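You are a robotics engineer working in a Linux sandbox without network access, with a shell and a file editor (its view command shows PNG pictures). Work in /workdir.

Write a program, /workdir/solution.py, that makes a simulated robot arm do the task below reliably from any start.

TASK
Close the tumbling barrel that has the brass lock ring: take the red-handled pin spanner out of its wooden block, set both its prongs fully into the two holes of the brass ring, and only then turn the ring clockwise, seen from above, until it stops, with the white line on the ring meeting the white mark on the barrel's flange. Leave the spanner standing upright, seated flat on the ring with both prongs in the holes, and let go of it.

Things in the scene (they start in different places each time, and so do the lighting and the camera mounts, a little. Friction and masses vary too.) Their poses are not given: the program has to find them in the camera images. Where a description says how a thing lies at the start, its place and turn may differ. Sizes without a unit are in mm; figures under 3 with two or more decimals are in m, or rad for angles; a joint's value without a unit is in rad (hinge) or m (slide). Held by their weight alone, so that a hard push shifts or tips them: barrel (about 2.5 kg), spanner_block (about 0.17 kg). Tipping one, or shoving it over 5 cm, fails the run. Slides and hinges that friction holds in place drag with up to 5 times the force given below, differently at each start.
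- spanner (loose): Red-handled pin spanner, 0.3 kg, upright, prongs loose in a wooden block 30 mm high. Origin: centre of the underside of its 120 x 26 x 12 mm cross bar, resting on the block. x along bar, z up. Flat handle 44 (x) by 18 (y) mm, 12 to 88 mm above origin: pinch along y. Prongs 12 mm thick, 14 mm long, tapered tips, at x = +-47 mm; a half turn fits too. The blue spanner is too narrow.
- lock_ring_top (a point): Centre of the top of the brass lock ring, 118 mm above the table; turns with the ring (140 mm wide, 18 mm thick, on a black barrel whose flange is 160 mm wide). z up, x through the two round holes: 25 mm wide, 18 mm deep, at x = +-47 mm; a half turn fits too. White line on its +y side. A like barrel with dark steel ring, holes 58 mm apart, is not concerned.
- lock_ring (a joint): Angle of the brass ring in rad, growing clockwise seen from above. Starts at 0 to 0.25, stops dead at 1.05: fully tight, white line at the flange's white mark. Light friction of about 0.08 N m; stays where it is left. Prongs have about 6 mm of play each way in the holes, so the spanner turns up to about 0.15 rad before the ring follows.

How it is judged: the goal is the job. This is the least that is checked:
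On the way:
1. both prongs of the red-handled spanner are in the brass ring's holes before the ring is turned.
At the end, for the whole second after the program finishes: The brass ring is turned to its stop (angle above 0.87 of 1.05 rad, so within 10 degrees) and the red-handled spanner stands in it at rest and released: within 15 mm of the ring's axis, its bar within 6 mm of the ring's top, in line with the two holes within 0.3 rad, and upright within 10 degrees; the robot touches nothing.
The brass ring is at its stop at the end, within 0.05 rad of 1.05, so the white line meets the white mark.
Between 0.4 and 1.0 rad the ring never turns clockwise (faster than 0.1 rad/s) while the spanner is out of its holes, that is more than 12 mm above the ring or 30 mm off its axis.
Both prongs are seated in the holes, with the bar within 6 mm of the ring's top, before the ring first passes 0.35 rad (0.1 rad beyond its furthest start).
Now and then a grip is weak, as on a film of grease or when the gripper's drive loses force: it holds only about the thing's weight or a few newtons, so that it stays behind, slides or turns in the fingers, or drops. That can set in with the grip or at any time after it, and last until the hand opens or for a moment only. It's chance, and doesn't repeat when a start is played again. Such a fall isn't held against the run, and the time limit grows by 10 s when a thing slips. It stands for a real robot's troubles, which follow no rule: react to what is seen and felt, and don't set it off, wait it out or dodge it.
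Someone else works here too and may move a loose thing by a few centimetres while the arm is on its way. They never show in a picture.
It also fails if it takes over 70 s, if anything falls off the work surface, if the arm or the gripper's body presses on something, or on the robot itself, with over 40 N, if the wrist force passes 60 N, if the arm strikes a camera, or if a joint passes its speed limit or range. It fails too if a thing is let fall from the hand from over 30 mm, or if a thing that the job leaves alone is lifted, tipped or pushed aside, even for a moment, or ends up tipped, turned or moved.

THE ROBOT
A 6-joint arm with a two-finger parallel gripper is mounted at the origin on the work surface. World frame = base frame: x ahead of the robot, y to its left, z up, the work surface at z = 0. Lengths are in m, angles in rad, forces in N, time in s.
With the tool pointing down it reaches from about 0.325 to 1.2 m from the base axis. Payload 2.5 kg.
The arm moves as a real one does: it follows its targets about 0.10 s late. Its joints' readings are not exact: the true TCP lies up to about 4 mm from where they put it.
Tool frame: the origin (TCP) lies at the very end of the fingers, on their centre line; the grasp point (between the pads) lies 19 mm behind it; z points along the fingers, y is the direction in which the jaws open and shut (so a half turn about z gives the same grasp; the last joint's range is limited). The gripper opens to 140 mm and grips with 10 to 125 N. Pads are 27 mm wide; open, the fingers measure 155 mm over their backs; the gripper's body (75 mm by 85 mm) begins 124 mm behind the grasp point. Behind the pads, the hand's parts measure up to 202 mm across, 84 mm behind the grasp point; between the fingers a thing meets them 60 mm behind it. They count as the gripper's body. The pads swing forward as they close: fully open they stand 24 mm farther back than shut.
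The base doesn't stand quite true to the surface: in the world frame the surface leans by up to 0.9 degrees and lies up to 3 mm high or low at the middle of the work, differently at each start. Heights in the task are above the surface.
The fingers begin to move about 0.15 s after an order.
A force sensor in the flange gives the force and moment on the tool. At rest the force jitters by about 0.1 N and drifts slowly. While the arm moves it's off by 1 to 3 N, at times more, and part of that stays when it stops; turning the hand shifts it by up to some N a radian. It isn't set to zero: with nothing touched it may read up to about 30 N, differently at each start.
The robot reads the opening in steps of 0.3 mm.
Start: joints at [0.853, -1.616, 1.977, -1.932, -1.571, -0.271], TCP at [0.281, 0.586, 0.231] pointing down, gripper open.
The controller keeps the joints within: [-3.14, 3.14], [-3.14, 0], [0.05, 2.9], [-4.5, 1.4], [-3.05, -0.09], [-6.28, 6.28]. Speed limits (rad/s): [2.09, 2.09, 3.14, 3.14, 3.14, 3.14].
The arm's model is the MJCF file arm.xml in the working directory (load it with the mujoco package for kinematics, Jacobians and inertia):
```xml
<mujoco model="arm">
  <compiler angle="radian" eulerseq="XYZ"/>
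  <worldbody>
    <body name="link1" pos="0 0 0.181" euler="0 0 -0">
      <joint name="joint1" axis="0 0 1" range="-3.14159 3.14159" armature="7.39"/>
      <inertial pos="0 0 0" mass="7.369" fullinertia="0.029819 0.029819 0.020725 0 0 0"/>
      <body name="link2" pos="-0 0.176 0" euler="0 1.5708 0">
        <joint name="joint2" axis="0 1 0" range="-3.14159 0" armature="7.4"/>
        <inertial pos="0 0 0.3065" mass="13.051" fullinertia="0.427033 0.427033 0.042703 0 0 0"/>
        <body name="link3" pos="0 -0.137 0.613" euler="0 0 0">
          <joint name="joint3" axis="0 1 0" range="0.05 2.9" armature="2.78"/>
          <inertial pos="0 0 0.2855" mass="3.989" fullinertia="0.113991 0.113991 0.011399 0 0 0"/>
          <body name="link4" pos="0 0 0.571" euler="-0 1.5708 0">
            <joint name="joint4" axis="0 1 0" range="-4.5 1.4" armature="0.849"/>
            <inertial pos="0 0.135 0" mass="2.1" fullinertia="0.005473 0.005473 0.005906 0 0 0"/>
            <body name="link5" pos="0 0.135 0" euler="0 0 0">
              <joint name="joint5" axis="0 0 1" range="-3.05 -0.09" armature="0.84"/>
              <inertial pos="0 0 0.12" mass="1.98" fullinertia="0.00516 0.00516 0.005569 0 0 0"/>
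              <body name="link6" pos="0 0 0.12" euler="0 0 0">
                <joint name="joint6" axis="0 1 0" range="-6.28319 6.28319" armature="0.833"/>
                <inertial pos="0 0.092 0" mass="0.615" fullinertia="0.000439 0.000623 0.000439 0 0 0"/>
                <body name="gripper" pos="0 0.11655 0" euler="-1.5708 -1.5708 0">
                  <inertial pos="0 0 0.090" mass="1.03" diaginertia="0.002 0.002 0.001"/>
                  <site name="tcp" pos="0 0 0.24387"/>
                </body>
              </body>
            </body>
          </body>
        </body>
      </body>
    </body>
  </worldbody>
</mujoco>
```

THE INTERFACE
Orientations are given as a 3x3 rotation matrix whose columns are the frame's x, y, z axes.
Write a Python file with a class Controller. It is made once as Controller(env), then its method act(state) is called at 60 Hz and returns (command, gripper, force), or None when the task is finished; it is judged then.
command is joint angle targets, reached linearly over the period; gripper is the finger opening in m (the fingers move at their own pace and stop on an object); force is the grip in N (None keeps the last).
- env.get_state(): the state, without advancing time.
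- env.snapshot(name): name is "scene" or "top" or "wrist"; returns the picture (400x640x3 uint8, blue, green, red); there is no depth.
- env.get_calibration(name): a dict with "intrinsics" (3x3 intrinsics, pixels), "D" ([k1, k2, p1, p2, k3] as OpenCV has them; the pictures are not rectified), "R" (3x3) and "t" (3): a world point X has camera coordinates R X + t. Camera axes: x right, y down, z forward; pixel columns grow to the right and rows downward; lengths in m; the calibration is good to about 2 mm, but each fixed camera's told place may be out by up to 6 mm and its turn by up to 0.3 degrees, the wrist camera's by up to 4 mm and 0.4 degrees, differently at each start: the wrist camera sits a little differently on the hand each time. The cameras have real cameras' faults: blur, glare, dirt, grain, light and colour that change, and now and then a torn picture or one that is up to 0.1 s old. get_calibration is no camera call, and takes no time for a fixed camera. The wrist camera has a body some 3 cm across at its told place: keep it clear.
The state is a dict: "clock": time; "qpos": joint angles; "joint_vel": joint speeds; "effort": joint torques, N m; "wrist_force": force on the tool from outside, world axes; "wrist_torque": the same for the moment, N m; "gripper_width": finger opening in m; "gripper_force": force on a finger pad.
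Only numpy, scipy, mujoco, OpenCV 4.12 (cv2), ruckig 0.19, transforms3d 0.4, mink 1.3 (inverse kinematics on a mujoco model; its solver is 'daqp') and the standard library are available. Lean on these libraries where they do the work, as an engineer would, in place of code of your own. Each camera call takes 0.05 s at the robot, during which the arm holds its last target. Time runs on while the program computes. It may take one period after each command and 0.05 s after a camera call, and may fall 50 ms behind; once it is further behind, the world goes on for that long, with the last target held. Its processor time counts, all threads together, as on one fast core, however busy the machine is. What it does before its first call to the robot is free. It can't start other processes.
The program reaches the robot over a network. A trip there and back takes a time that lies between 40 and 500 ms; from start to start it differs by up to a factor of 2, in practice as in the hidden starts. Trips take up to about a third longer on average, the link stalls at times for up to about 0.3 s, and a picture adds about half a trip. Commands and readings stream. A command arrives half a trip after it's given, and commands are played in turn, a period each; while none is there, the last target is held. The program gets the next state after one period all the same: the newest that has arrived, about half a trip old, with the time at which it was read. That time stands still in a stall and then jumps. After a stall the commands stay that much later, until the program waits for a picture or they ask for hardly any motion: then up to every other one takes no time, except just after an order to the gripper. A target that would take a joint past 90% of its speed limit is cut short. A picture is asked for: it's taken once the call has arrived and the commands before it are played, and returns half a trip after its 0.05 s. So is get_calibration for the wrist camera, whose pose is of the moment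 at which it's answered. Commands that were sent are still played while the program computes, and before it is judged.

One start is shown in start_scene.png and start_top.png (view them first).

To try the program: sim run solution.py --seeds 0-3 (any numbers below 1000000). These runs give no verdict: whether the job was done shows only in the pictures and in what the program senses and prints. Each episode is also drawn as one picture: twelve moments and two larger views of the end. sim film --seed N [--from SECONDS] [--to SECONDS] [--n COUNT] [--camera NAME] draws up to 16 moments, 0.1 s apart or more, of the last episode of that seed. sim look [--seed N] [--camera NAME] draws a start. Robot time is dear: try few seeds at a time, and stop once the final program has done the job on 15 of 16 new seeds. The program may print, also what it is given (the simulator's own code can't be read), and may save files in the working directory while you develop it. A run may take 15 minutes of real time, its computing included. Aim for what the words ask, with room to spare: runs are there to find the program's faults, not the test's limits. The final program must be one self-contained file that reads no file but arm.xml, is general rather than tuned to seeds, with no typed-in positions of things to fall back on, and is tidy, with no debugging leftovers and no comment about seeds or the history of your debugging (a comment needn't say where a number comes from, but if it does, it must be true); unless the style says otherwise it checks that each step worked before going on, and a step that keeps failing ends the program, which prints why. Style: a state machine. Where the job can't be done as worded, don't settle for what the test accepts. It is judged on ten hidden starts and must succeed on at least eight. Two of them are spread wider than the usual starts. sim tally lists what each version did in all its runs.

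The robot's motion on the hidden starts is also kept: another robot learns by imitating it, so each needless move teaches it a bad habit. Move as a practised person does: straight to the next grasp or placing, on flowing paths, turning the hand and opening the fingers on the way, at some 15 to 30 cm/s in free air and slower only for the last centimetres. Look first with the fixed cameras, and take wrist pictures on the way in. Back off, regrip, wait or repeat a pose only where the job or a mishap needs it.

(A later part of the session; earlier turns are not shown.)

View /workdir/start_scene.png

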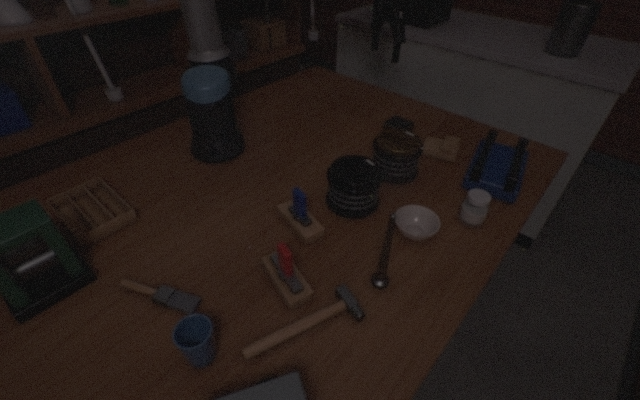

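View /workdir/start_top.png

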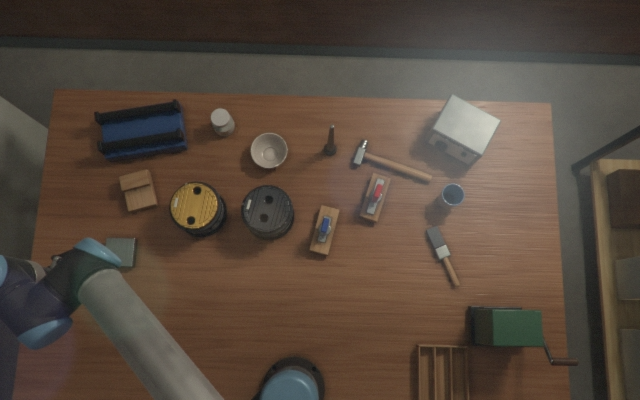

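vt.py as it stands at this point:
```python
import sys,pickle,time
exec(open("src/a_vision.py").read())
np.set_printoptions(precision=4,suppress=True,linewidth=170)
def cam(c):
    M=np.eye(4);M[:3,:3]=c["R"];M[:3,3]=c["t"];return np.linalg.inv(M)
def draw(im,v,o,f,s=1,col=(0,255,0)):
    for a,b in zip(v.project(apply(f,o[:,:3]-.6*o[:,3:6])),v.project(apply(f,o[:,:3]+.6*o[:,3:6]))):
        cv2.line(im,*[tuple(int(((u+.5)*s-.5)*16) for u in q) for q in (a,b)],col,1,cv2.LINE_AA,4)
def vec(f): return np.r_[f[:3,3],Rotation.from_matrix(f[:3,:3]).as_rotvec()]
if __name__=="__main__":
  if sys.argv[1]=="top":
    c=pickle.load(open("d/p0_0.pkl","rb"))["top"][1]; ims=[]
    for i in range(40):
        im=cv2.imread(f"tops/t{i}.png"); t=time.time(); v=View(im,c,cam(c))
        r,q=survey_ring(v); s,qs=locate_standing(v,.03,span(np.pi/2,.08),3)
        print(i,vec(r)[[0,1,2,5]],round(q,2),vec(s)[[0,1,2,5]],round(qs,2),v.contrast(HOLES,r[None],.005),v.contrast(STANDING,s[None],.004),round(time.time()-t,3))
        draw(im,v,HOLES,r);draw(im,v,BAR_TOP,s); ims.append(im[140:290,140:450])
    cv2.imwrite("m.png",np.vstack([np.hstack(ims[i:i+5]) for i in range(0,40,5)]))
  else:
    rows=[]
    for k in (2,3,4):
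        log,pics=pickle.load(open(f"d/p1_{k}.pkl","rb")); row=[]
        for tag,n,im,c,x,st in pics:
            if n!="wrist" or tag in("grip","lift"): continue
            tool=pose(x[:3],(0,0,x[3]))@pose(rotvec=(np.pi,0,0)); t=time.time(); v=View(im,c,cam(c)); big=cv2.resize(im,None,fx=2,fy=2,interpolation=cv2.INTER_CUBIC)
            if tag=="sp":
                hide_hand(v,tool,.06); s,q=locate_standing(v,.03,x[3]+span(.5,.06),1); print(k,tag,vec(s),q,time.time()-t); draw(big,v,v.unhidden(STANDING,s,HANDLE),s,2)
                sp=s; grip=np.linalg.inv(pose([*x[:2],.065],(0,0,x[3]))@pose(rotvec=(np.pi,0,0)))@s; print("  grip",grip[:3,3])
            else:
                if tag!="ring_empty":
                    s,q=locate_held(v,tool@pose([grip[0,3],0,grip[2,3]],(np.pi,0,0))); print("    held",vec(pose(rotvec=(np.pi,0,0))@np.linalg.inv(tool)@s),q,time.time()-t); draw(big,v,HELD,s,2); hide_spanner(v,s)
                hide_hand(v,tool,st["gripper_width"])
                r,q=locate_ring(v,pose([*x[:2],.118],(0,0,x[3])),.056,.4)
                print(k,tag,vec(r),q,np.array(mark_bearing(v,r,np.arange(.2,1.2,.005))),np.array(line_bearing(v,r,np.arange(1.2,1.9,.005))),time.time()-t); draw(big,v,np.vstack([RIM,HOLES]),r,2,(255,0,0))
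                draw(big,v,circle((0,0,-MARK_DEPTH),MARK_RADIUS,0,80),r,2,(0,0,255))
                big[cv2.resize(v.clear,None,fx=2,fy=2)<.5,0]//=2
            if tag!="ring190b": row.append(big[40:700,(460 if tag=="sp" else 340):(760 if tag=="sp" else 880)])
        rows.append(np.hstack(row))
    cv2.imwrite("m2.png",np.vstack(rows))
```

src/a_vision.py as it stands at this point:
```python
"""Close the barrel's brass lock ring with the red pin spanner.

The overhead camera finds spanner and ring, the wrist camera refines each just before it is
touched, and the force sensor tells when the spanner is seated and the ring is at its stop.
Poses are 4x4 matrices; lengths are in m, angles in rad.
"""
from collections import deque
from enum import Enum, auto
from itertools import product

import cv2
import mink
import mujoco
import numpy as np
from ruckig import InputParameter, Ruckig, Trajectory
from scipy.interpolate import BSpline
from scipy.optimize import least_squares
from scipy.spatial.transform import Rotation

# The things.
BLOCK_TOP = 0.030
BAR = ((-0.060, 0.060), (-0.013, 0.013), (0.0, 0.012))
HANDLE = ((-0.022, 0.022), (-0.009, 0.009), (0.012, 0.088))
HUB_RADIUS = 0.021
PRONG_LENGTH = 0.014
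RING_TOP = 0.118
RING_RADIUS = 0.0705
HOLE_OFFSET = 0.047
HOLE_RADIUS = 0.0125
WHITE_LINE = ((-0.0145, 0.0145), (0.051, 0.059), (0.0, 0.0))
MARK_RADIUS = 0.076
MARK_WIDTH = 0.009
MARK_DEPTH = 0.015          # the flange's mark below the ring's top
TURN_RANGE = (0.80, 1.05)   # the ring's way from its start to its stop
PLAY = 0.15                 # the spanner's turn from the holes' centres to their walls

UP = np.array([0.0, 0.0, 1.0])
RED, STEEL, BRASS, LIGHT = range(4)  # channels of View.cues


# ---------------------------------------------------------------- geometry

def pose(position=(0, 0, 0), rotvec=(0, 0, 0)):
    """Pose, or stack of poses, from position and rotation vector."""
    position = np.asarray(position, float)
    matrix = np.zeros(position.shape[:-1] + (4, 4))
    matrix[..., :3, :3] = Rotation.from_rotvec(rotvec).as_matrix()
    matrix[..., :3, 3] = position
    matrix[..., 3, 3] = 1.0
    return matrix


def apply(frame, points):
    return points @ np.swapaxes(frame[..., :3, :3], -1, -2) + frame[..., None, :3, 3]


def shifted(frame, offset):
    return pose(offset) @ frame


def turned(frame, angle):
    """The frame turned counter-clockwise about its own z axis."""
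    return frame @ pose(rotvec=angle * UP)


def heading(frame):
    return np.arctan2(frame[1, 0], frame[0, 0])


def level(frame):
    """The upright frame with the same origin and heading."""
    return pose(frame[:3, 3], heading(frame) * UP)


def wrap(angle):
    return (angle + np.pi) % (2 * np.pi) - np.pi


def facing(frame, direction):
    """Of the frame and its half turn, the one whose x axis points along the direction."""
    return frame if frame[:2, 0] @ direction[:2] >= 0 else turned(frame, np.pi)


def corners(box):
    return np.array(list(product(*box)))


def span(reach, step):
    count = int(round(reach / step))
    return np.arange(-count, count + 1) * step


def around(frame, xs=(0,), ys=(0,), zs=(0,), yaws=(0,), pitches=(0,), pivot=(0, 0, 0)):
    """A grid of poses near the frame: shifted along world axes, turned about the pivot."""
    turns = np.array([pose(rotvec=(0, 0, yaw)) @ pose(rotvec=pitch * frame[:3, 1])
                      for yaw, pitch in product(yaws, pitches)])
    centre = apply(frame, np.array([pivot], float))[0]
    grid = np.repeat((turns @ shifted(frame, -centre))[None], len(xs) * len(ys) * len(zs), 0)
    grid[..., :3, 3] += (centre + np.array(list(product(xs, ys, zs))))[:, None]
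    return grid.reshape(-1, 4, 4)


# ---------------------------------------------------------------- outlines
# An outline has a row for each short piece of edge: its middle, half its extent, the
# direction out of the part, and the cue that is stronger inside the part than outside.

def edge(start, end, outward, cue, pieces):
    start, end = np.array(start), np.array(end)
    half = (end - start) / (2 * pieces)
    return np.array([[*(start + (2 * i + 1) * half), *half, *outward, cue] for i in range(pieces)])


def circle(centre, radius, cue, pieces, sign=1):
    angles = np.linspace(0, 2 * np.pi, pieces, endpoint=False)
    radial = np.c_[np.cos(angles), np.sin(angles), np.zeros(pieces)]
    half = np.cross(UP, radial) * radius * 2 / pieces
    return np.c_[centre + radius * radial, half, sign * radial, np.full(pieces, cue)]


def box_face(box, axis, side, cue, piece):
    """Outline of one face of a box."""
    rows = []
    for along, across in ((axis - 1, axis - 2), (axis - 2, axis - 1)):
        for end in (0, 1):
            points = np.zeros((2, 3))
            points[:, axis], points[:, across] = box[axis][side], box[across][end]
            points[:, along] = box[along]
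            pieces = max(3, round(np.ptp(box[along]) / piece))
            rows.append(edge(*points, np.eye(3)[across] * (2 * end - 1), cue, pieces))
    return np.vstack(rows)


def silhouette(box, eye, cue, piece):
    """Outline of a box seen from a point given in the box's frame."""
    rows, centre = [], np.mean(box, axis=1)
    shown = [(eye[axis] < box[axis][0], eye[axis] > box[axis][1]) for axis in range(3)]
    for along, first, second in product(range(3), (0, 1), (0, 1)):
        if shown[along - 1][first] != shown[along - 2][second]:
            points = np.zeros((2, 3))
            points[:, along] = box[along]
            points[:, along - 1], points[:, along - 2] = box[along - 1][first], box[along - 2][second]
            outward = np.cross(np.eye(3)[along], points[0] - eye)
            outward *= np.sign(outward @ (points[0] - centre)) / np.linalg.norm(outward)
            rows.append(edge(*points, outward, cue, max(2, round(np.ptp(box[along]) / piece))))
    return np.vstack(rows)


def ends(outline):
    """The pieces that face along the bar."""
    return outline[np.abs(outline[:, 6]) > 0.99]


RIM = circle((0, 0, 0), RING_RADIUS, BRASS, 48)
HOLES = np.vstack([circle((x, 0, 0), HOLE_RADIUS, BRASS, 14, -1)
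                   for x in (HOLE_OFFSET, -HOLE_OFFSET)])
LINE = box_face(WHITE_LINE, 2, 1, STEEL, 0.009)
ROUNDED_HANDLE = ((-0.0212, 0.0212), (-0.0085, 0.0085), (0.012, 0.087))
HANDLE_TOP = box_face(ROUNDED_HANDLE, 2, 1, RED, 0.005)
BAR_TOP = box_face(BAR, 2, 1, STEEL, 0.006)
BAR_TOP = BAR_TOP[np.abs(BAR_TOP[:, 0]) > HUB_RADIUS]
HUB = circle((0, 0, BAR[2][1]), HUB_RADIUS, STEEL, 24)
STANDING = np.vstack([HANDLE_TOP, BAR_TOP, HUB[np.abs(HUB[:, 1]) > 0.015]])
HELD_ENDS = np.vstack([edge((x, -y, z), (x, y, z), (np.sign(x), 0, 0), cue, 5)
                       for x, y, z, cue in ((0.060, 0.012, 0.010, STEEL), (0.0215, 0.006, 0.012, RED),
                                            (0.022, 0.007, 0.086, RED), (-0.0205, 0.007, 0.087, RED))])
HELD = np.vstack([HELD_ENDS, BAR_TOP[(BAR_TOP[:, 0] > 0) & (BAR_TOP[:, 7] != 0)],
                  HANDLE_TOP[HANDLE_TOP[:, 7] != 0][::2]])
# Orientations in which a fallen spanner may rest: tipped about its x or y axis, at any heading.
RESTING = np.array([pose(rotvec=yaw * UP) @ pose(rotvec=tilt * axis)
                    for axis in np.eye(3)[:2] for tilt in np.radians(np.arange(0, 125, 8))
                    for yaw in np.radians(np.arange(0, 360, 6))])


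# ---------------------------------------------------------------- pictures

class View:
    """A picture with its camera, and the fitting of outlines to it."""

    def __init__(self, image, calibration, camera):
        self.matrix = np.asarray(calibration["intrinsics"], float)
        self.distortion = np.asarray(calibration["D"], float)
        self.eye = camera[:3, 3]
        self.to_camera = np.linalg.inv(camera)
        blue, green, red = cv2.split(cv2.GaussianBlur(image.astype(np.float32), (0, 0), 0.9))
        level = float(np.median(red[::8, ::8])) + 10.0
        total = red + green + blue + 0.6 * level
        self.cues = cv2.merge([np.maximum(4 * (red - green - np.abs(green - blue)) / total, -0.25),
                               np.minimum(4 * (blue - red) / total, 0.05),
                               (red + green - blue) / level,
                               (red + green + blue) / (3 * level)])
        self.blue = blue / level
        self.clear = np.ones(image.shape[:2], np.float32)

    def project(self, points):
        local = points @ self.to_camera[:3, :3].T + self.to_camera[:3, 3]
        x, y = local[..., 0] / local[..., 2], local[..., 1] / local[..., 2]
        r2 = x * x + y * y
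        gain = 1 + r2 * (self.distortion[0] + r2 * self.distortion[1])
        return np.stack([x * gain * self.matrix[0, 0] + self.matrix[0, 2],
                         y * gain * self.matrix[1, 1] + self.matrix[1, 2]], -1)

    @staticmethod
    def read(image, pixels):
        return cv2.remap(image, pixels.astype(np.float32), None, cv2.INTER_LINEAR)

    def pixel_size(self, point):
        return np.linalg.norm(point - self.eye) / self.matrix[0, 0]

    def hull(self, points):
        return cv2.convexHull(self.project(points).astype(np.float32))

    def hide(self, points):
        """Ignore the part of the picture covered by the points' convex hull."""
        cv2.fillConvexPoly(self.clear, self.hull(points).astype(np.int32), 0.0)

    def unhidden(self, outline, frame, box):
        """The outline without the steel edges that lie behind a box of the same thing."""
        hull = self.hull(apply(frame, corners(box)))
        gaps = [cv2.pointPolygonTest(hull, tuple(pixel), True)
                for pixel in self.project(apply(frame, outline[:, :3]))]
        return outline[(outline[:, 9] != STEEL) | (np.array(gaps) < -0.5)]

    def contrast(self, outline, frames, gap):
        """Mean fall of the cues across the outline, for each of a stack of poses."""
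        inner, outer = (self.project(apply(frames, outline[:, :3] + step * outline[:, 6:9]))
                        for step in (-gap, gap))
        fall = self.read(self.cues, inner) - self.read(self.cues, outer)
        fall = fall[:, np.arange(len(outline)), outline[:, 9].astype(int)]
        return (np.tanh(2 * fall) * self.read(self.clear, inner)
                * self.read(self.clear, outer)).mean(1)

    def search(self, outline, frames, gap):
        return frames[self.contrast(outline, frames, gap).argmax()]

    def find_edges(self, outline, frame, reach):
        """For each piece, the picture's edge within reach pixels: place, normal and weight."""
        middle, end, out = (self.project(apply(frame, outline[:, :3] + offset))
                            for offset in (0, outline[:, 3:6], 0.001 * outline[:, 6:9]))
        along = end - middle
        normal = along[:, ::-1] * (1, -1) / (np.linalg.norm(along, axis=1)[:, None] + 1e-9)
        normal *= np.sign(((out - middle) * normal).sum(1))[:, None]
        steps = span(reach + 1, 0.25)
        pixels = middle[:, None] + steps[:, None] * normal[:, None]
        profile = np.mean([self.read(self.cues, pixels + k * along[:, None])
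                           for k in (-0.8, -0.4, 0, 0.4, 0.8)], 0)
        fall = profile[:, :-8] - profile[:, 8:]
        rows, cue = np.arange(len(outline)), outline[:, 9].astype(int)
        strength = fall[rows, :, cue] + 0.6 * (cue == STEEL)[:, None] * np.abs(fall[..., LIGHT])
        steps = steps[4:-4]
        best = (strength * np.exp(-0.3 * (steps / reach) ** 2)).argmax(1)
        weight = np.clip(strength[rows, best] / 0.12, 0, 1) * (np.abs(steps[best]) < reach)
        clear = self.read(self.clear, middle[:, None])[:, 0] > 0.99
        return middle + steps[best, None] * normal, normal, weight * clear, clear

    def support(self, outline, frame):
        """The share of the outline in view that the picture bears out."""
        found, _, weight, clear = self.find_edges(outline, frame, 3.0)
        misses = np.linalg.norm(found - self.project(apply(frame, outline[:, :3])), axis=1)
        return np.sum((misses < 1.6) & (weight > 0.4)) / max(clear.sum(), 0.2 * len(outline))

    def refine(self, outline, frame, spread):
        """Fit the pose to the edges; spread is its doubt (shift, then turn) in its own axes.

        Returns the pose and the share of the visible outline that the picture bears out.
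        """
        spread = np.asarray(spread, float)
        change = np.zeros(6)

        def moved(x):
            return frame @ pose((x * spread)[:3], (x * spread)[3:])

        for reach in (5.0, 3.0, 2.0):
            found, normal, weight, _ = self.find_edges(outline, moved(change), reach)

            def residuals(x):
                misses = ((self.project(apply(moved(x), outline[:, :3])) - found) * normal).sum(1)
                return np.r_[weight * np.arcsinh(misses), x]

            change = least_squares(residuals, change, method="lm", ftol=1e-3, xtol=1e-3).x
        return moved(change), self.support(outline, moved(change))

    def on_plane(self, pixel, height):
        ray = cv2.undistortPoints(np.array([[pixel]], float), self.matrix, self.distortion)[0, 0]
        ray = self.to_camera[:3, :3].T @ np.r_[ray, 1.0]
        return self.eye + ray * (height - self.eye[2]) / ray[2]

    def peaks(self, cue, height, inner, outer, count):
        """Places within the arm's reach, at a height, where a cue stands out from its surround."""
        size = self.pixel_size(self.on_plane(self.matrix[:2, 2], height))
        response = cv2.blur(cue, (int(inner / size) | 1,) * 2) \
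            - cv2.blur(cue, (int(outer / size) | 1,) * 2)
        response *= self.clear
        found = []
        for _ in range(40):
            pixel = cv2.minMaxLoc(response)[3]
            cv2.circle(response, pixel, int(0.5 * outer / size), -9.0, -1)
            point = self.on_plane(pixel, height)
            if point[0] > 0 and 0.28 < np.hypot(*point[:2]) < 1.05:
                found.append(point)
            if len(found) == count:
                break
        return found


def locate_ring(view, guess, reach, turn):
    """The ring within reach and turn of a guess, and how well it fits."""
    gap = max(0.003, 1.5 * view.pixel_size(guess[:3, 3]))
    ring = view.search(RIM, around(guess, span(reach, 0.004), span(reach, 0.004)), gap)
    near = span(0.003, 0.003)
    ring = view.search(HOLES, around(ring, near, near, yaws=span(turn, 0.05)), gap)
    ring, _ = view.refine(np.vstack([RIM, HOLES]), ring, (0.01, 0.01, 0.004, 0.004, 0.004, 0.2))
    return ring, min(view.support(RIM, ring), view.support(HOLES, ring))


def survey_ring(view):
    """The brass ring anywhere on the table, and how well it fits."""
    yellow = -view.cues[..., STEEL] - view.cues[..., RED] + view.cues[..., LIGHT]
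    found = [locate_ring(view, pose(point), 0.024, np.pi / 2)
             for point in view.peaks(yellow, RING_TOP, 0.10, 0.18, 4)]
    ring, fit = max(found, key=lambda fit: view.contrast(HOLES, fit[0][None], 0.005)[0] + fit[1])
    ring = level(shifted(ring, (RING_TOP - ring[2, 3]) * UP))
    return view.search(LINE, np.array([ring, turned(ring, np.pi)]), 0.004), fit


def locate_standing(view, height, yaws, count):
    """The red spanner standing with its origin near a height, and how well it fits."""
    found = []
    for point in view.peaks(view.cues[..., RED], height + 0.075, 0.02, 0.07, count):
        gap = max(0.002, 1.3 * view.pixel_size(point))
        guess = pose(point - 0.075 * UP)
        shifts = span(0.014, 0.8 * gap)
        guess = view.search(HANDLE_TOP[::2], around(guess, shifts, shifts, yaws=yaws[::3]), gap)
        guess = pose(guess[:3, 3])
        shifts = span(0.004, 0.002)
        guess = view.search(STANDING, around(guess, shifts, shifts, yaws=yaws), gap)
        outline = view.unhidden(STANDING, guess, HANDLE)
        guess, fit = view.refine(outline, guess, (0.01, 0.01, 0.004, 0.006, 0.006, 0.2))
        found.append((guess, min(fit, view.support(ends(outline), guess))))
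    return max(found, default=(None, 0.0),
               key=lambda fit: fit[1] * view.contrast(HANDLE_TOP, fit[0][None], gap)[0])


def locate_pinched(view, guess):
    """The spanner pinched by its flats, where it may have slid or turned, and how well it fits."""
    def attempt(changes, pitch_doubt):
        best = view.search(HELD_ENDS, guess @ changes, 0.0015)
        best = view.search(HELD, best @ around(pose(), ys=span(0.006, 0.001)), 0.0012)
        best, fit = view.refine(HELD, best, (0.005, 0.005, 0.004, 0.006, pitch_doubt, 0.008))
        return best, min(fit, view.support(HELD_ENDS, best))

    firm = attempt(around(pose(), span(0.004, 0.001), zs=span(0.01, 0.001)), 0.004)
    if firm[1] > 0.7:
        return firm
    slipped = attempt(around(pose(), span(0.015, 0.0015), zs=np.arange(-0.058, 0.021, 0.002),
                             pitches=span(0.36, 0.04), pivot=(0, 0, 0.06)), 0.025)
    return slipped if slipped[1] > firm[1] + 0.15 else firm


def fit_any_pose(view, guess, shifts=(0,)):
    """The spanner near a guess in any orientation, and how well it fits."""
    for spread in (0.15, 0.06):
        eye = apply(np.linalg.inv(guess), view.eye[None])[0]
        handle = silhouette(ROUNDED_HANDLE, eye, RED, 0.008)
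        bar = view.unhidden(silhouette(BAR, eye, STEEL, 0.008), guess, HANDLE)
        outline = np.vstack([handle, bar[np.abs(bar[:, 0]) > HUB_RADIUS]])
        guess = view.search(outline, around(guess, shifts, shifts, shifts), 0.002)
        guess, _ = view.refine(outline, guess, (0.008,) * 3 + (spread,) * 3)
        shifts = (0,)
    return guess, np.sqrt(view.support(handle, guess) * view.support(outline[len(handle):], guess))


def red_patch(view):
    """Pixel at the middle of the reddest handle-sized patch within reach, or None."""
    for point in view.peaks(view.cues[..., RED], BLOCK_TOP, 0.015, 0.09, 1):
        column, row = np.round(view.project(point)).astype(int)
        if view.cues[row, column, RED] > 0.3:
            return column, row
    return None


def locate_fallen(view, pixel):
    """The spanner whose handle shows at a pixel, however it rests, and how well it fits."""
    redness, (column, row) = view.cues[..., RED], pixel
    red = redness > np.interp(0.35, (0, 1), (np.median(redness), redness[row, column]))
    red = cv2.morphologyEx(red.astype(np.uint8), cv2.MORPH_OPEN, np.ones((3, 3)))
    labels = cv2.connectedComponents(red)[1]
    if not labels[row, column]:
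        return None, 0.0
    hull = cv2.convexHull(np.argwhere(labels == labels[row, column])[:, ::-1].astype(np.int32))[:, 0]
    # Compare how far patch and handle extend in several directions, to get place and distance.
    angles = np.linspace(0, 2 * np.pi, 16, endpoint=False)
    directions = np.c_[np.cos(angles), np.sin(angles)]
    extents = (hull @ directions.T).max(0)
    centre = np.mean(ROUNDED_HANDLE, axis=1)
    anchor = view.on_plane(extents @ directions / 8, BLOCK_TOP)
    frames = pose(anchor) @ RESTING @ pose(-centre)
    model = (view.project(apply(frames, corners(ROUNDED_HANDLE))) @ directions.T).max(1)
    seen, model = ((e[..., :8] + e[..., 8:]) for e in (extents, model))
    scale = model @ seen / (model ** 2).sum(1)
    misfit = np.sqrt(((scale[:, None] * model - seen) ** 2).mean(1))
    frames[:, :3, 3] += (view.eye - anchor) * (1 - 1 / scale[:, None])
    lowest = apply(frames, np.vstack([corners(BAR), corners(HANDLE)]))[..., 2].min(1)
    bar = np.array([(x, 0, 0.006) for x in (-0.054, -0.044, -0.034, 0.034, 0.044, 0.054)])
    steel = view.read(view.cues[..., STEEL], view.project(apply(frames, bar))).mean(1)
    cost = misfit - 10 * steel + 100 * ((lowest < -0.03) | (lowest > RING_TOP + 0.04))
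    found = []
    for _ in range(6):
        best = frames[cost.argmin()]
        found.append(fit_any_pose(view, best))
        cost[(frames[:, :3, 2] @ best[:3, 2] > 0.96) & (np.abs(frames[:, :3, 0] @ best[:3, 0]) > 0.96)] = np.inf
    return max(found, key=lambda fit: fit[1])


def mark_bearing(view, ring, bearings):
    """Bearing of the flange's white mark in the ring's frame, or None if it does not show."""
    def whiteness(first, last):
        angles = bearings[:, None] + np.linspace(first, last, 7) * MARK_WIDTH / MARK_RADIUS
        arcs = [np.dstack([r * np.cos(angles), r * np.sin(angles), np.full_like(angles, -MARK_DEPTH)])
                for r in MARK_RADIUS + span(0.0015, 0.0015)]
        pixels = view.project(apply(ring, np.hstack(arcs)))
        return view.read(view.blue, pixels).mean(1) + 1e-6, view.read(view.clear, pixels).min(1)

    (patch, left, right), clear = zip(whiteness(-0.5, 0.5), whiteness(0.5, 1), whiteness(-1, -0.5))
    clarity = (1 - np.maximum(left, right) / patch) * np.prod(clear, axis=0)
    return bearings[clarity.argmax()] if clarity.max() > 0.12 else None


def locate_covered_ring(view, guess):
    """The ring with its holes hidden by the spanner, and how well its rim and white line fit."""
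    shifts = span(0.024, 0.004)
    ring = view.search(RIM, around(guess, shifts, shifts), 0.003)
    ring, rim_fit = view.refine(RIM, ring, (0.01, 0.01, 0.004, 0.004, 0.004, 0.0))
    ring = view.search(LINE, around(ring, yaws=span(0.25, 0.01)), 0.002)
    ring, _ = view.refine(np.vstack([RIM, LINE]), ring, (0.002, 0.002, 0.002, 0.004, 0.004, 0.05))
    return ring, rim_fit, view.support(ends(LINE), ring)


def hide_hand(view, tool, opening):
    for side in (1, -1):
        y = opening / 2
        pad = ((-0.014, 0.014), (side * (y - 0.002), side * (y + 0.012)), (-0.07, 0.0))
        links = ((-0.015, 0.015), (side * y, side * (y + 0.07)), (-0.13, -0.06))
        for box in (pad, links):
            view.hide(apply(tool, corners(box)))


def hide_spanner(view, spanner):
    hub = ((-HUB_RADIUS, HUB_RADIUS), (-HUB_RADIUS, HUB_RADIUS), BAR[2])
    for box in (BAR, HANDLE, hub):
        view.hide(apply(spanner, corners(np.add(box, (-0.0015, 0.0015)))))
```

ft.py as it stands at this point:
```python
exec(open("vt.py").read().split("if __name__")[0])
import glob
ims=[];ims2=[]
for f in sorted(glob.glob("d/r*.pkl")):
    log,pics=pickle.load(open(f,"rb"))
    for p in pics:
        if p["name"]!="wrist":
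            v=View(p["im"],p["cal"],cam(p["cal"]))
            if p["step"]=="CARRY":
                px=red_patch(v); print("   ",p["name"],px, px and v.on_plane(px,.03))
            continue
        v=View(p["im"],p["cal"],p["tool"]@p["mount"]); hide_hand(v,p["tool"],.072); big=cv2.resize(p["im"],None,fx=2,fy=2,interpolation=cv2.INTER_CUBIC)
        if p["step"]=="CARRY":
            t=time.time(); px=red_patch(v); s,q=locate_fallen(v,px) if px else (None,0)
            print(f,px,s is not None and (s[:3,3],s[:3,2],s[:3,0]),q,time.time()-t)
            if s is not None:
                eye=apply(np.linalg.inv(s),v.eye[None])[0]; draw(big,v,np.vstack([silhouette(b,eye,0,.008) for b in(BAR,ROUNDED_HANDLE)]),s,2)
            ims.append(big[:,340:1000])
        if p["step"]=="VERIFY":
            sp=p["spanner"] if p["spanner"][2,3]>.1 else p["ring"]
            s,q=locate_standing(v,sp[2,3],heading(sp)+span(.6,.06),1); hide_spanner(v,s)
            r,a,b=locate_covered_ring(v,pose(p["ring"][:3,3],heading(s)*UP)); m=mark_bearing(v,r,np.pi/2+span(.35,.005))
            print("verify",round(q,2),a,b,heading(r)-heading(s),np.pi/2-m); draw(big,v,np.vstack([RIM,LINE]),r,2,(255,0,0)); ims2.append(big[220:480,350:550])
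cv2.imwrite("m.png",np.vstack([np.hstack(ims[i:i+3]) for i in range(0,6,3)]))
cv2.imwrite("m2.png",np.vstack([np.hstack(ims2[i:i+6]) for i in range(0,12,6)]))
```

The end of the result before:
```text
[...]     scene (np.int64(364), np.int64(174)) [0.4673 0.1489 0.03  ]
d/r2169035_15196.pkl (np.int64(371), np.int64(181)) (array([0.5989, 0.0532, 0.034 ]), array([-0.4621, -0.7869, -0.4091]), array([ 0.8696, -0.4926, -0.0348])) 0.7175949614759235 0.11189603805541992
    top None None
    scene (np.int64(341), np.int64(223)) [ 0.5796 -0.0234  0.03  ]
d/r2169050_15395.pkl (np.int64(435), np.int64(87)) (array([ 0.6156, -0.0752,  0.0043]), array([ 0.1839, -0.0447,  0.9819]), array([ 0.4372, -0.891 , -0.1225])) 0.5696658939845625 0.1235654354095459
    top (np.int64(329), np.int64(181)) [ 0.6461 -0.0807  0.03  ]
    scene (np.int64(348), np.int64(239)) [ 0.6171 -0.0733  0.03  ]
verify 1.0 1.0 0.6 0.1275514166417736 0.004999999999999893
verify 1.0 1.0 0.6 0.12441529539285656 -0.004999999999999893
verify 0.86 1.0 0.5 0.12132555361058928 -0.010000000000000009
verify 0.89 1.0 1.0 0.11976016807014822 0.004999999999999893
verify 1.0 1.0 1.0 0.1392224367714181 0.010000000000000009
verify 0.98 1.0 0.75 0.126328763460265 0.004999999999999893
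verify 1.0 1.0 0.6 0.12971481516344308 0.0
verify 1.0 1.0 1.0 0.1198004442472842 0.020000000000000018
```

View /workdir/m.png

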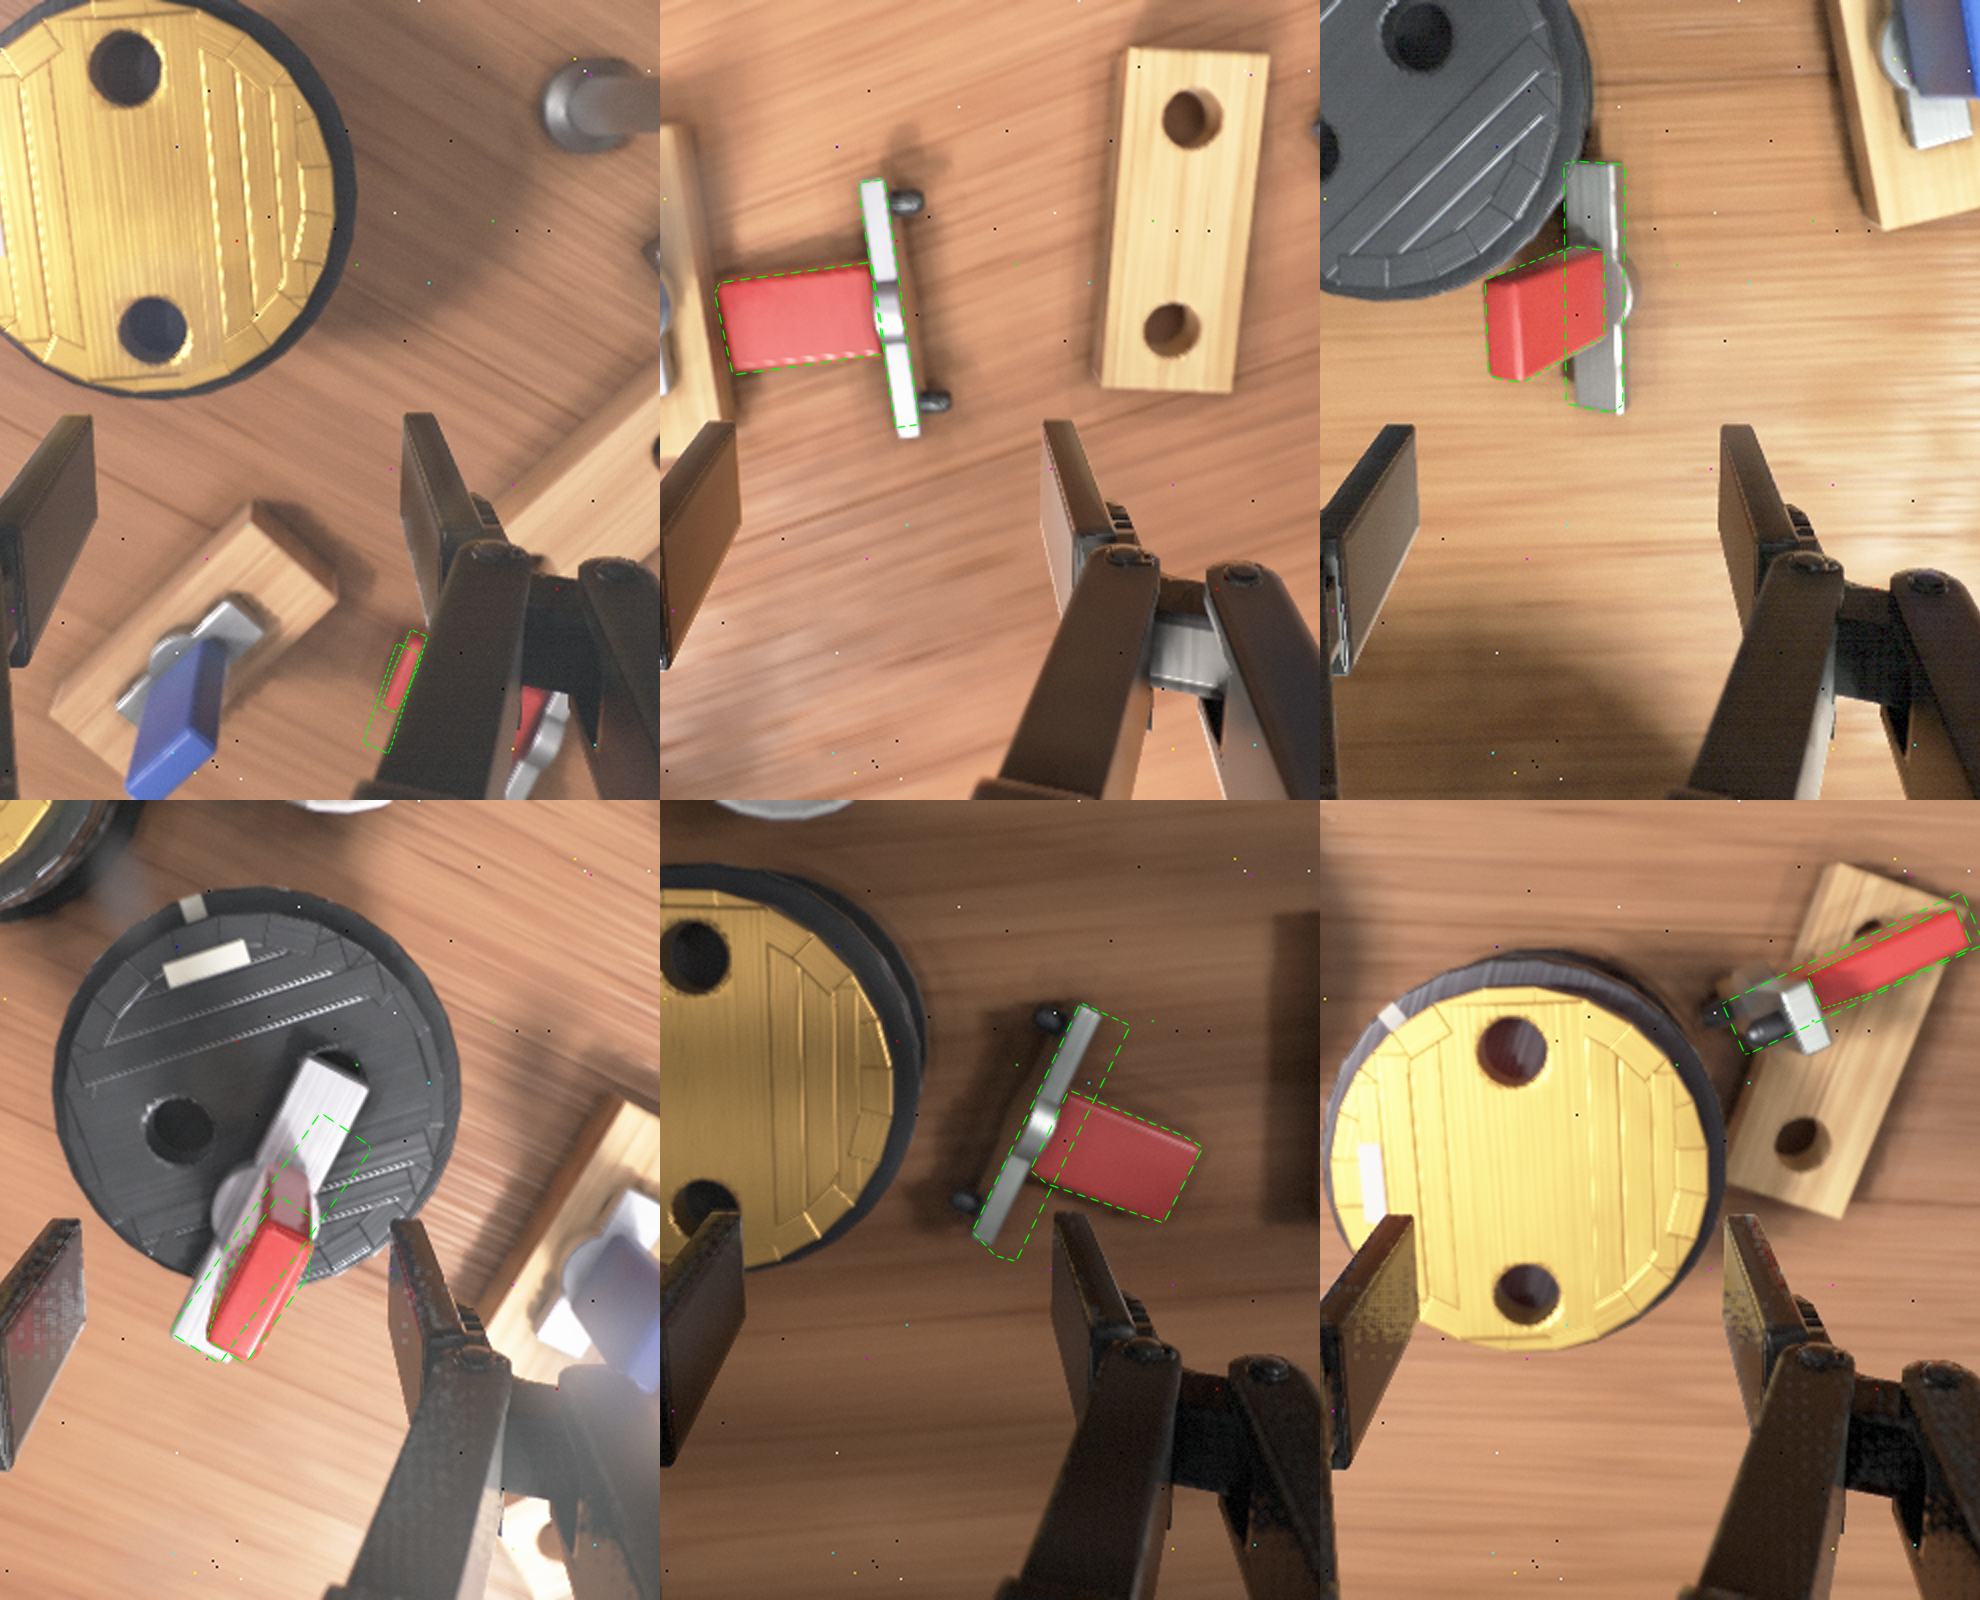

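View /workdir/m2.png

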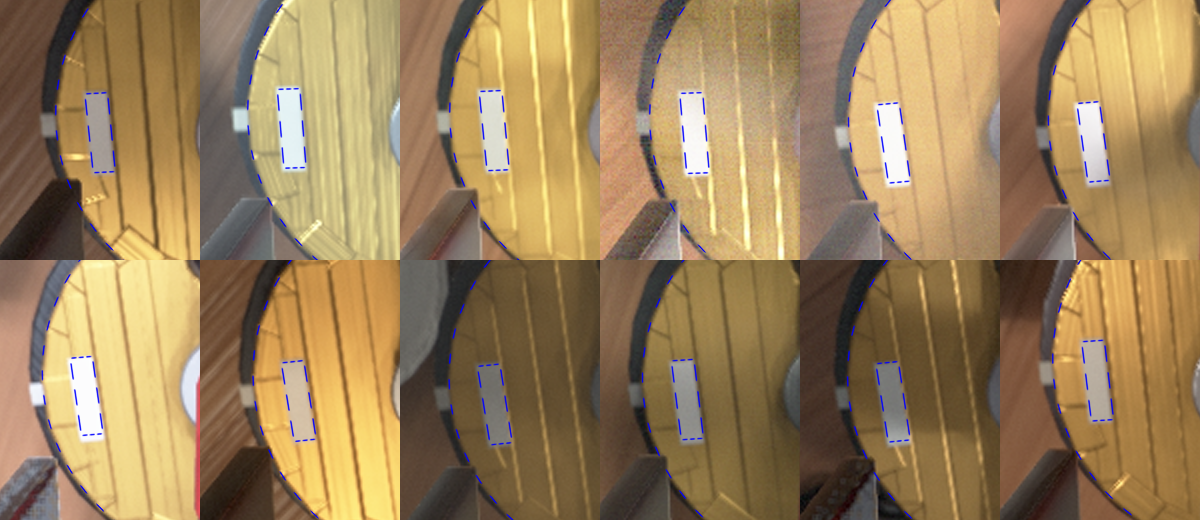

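```bash
cd /workdir; python - <<'E'
s=open("src/a_vision.py").read()
s=s.replace("(-0.0145, 0.0145)","(-0.0155, 0.0155)")
a=s.index("# Orientations in which"); b=s.index("# ---------------------------------------------------------------- pictures")
s=s[:a]+'''LYING = np.vstack([box_face(ROUNDED_HANDLE, 1, 1, RED, 0.011), box_face(BAR, 1, 1, STEEL, 0.011)])


'''+s[b:]
a=s.index("def fit_any_pose"); b=s.index("def mark_bearing")
s=s[:a]+'''def fit_silhouette(view, guess, spread):
    """The spanner near a guess, seen from any side, and how well it fits."""
    for reach in (0.006, 0.0):
        eye = apply(np.linalg.inv(guess), view.eye[None])[0]
        handle = silhouette(ROUNDED_HANDLE, eye, RED, 0.007)
        bar = view.unhidden(silhouette(BAR, eye, STEEL, 0.007), guess, HANDLE)
        bar = bar[np.abs(bar[:, 0]) > HUB_RADIUS]
        outline, shifts = np.vstack([handle, bar, bar[np.abs(bar[:, 0]) > 0.059]]), span(reach, 0.0015)
        guess = view.search(outline, around(guess, shifts, shifts), 0.002)
        guess, _ = view.refine(outline, guess, spread)
    return guess, np.sqrt(view.support(handle, guess) * view.support(bar, guess))


def locate_lying(view, surface):
    """The spanner lying on its side on a surface at that height, and how well it fits."""
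    middle = np.mean(HANDLE, axis=1)
    for point in view.peaks(view.cues[..., RED], surface + 0.02, 0.045, 0.13, 1):
        guess = pose(point - 0.006 * UP, (np.pi / 2 + 0.1, 0, 0)) @ pose(-middle)
        shifts = span(0.018, 0.003)
        guess = view.search(LYING, around(guess, shifts, shifts, yaws=span(np.pi, 0.07), pivot=middle),
                            0.003)
        return fit_silhouette(view, guess, (0.008, 0.003, 0.008, 0.03, 0.1, 0.06))
    return None, 0.0


def locate_fallen(view, table):
    """The spanner standing or lying on the table, its block or a barrel, and how well it fits."""
    found = [locate_lying(view, surface) for surface in (table, table + RING_TOP)]
    for height in (BLOCK_TOP, RING_TOP):
        guess, _ = locate_standing(view, table + height, span(np.pi / 2, 0.06), 1)
        if guess is not None:
            found.append(fit_silhouette(view, guess, (0.008, 0.008, 0.005, 0.06, 0.06, 0.1)))
    return max(found, key=lambda fit: fit[1])


def reddest(view):
    """How red the reddest patch within reach is, and where it is if near the table."""
    redness = cv2.blur(view.cues[..., RED], (5, 5))
    return max(((float(view.read(redness, view.project(point[None, None]))[0, 0]), point)
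                for point in view.peaks(view.cues[..., RED], BLOCK_TOP, 0.02, 0.09, 3)),
               default=(0.0, None), key=lambda patch: patch[0])


'''+s[b:]
open("src/a_vision.py","w").write(s)
s=open("ft.py").read()
s=s.replace('px=red_patch(v); print("   ",p["name"],px, px and v.on_plane(px,.03))','print("   ",p["name"],reddest(v))').replace("px=red_patch(v); s,q=locate_fallen(v,px) if px else (None,0)",'px=reddest(v); s,q=locate_fallen(v,p["spanner"][2,3]-.03+.003)')
open("ft.py","w").write(s)
E
python ft.py
```

View /workdir/m.png

```text
verify 0.93 1.0 1.0 0.07370138690899541 0.0
verify 0.98 1.0 1.0 0.03304455362089398 0.010000000000000009
verify 1.0 1.0 1.0 0.05256775009335013 0.010000000000000009
verify 1.0 1.0 1.0 0.0336730414521067 0.02499999999999991
d/r2168880_14450.pkl (0.7801043391227722, array([ 0.5083, -0.173 ,  0.03  ])) (array([ 0.4948, -0.1979,  0.0185]), array([-0.1435,  0.9838, -0.1074]), array([-0.9896, -0.1437,  0.0055])) 0.2176428750330035 0.6962358951568604
    top (0.979411780834198, array([ 0.516 , -0.2282,  0.03  ]))
    scene (0.7799268960952759, array([ 0.5075, -0.225 ,  0.03  ]))
d/r2168880_14453.pkl (0.9062426686286926, array([ 0.5197, -0.1605,  0.03  ])) (array([ 0.4896, -0.2266,  0.0111]), array([0.2191, 0.9742, 0.0535]), array([-0.9757,  0.2186,  0.0158])) 0.8271701918685112 0.39674854278564453
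    top (0.30733489990234375, array([0.784 , 0.3912, 0.03  ]))
    scene (0.5911093950271606, array([ 0.5308, -0.1744,  0.03  ]))
d/r2168882_14452.pkl (0.9928407669067383, array([0.3931, 0.0804, 0.03  ])) (array([0.4138, 0.0577, 0.1169]), array([-0.0437, -0.01  ,  0.999 ]), array([ 0.999 , -0.001 ,  0.0436])) 0.414578098794425 0.34395503997802734
    top (0.8151422142982483, array([0.3845, 0.0697, 0.03  ]))
    scene (1.1682599782943726, array([0.3756, 0.0837, 0.03  ]))
d/r2168884_14448.pkl (0.9712216258049011, array([0.5108, 0.0108, 0.03  ])) (array([0.551 , 0.0303, 0.1098]), array([-0.0008,  0.0068,  1.    ]), array([ 0.9999, -0.0161,  0.0009])) 0.9032106474595007 0.33411097526550293
    top (0.6293267607688904, array([0.9999, 0.0151, 0.03  ]))
    scene (1.2561378479003906, array([0.4618, 0.1506, 0.03  ]))
d/r2169035_15196.pkl (1.03664231300354, array([0.5814, 0.0386, 0.03  ])) (array([0.6013, 0.0608, 0.0174]), array([-0.476 , -0.8724, -0.1111]), array([ 0.8761, -0.4813,  0.0263])) 0.6642111641550714 0.38416171073913574
    top (0.23842035233974457, array([0.9288, 0.2571, 0.03  ]))
    scene (0.8485076427459717, array([ 0.5796, -0.0234,  0.03  ]))
d/r2169050_15395.pkl (1.0430697202682495, array([ 0.6175, -0.0702,  0.03  ])) (array([ 0.6185, -0.0635,  0.0275]), array([ 0.1313, -0.0172,  0.9912]), array([ 0.5088, -0.857 , -0.0823])) 0.49587111016345453 0.3859391212463379
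    top (1.087912678718567, array([ 0.6428, -0.0773,  0.03  ]))
    scene (0.8982475996017456, array([ 0.6193, -0.076 ,  0.03  ]))
verify 1.0 1.0 1.0 0.13829112295511964 0.014999999999999902
verify 1.0 1.0 1.0 0.14002127790692442 0.010000000000000009
verify 0.86 1.0 1.0 0.13738560342691586 0.004999999999999893
verify 0.89 1.0 1.0 0.12007298789971776 0.0
verify 1.0 1.0 1.0 0.14115524906287424 0.014999999999999902
verify 0.98 1.0 1.0 0.14110175831868665 0.020000000000000018
verify 1.0 1.0 1.0 0.14316183268094407 0.010000000000000009
verify 1.0 1.0 1.0 0.12235849358767314 0.020000000000000018
```

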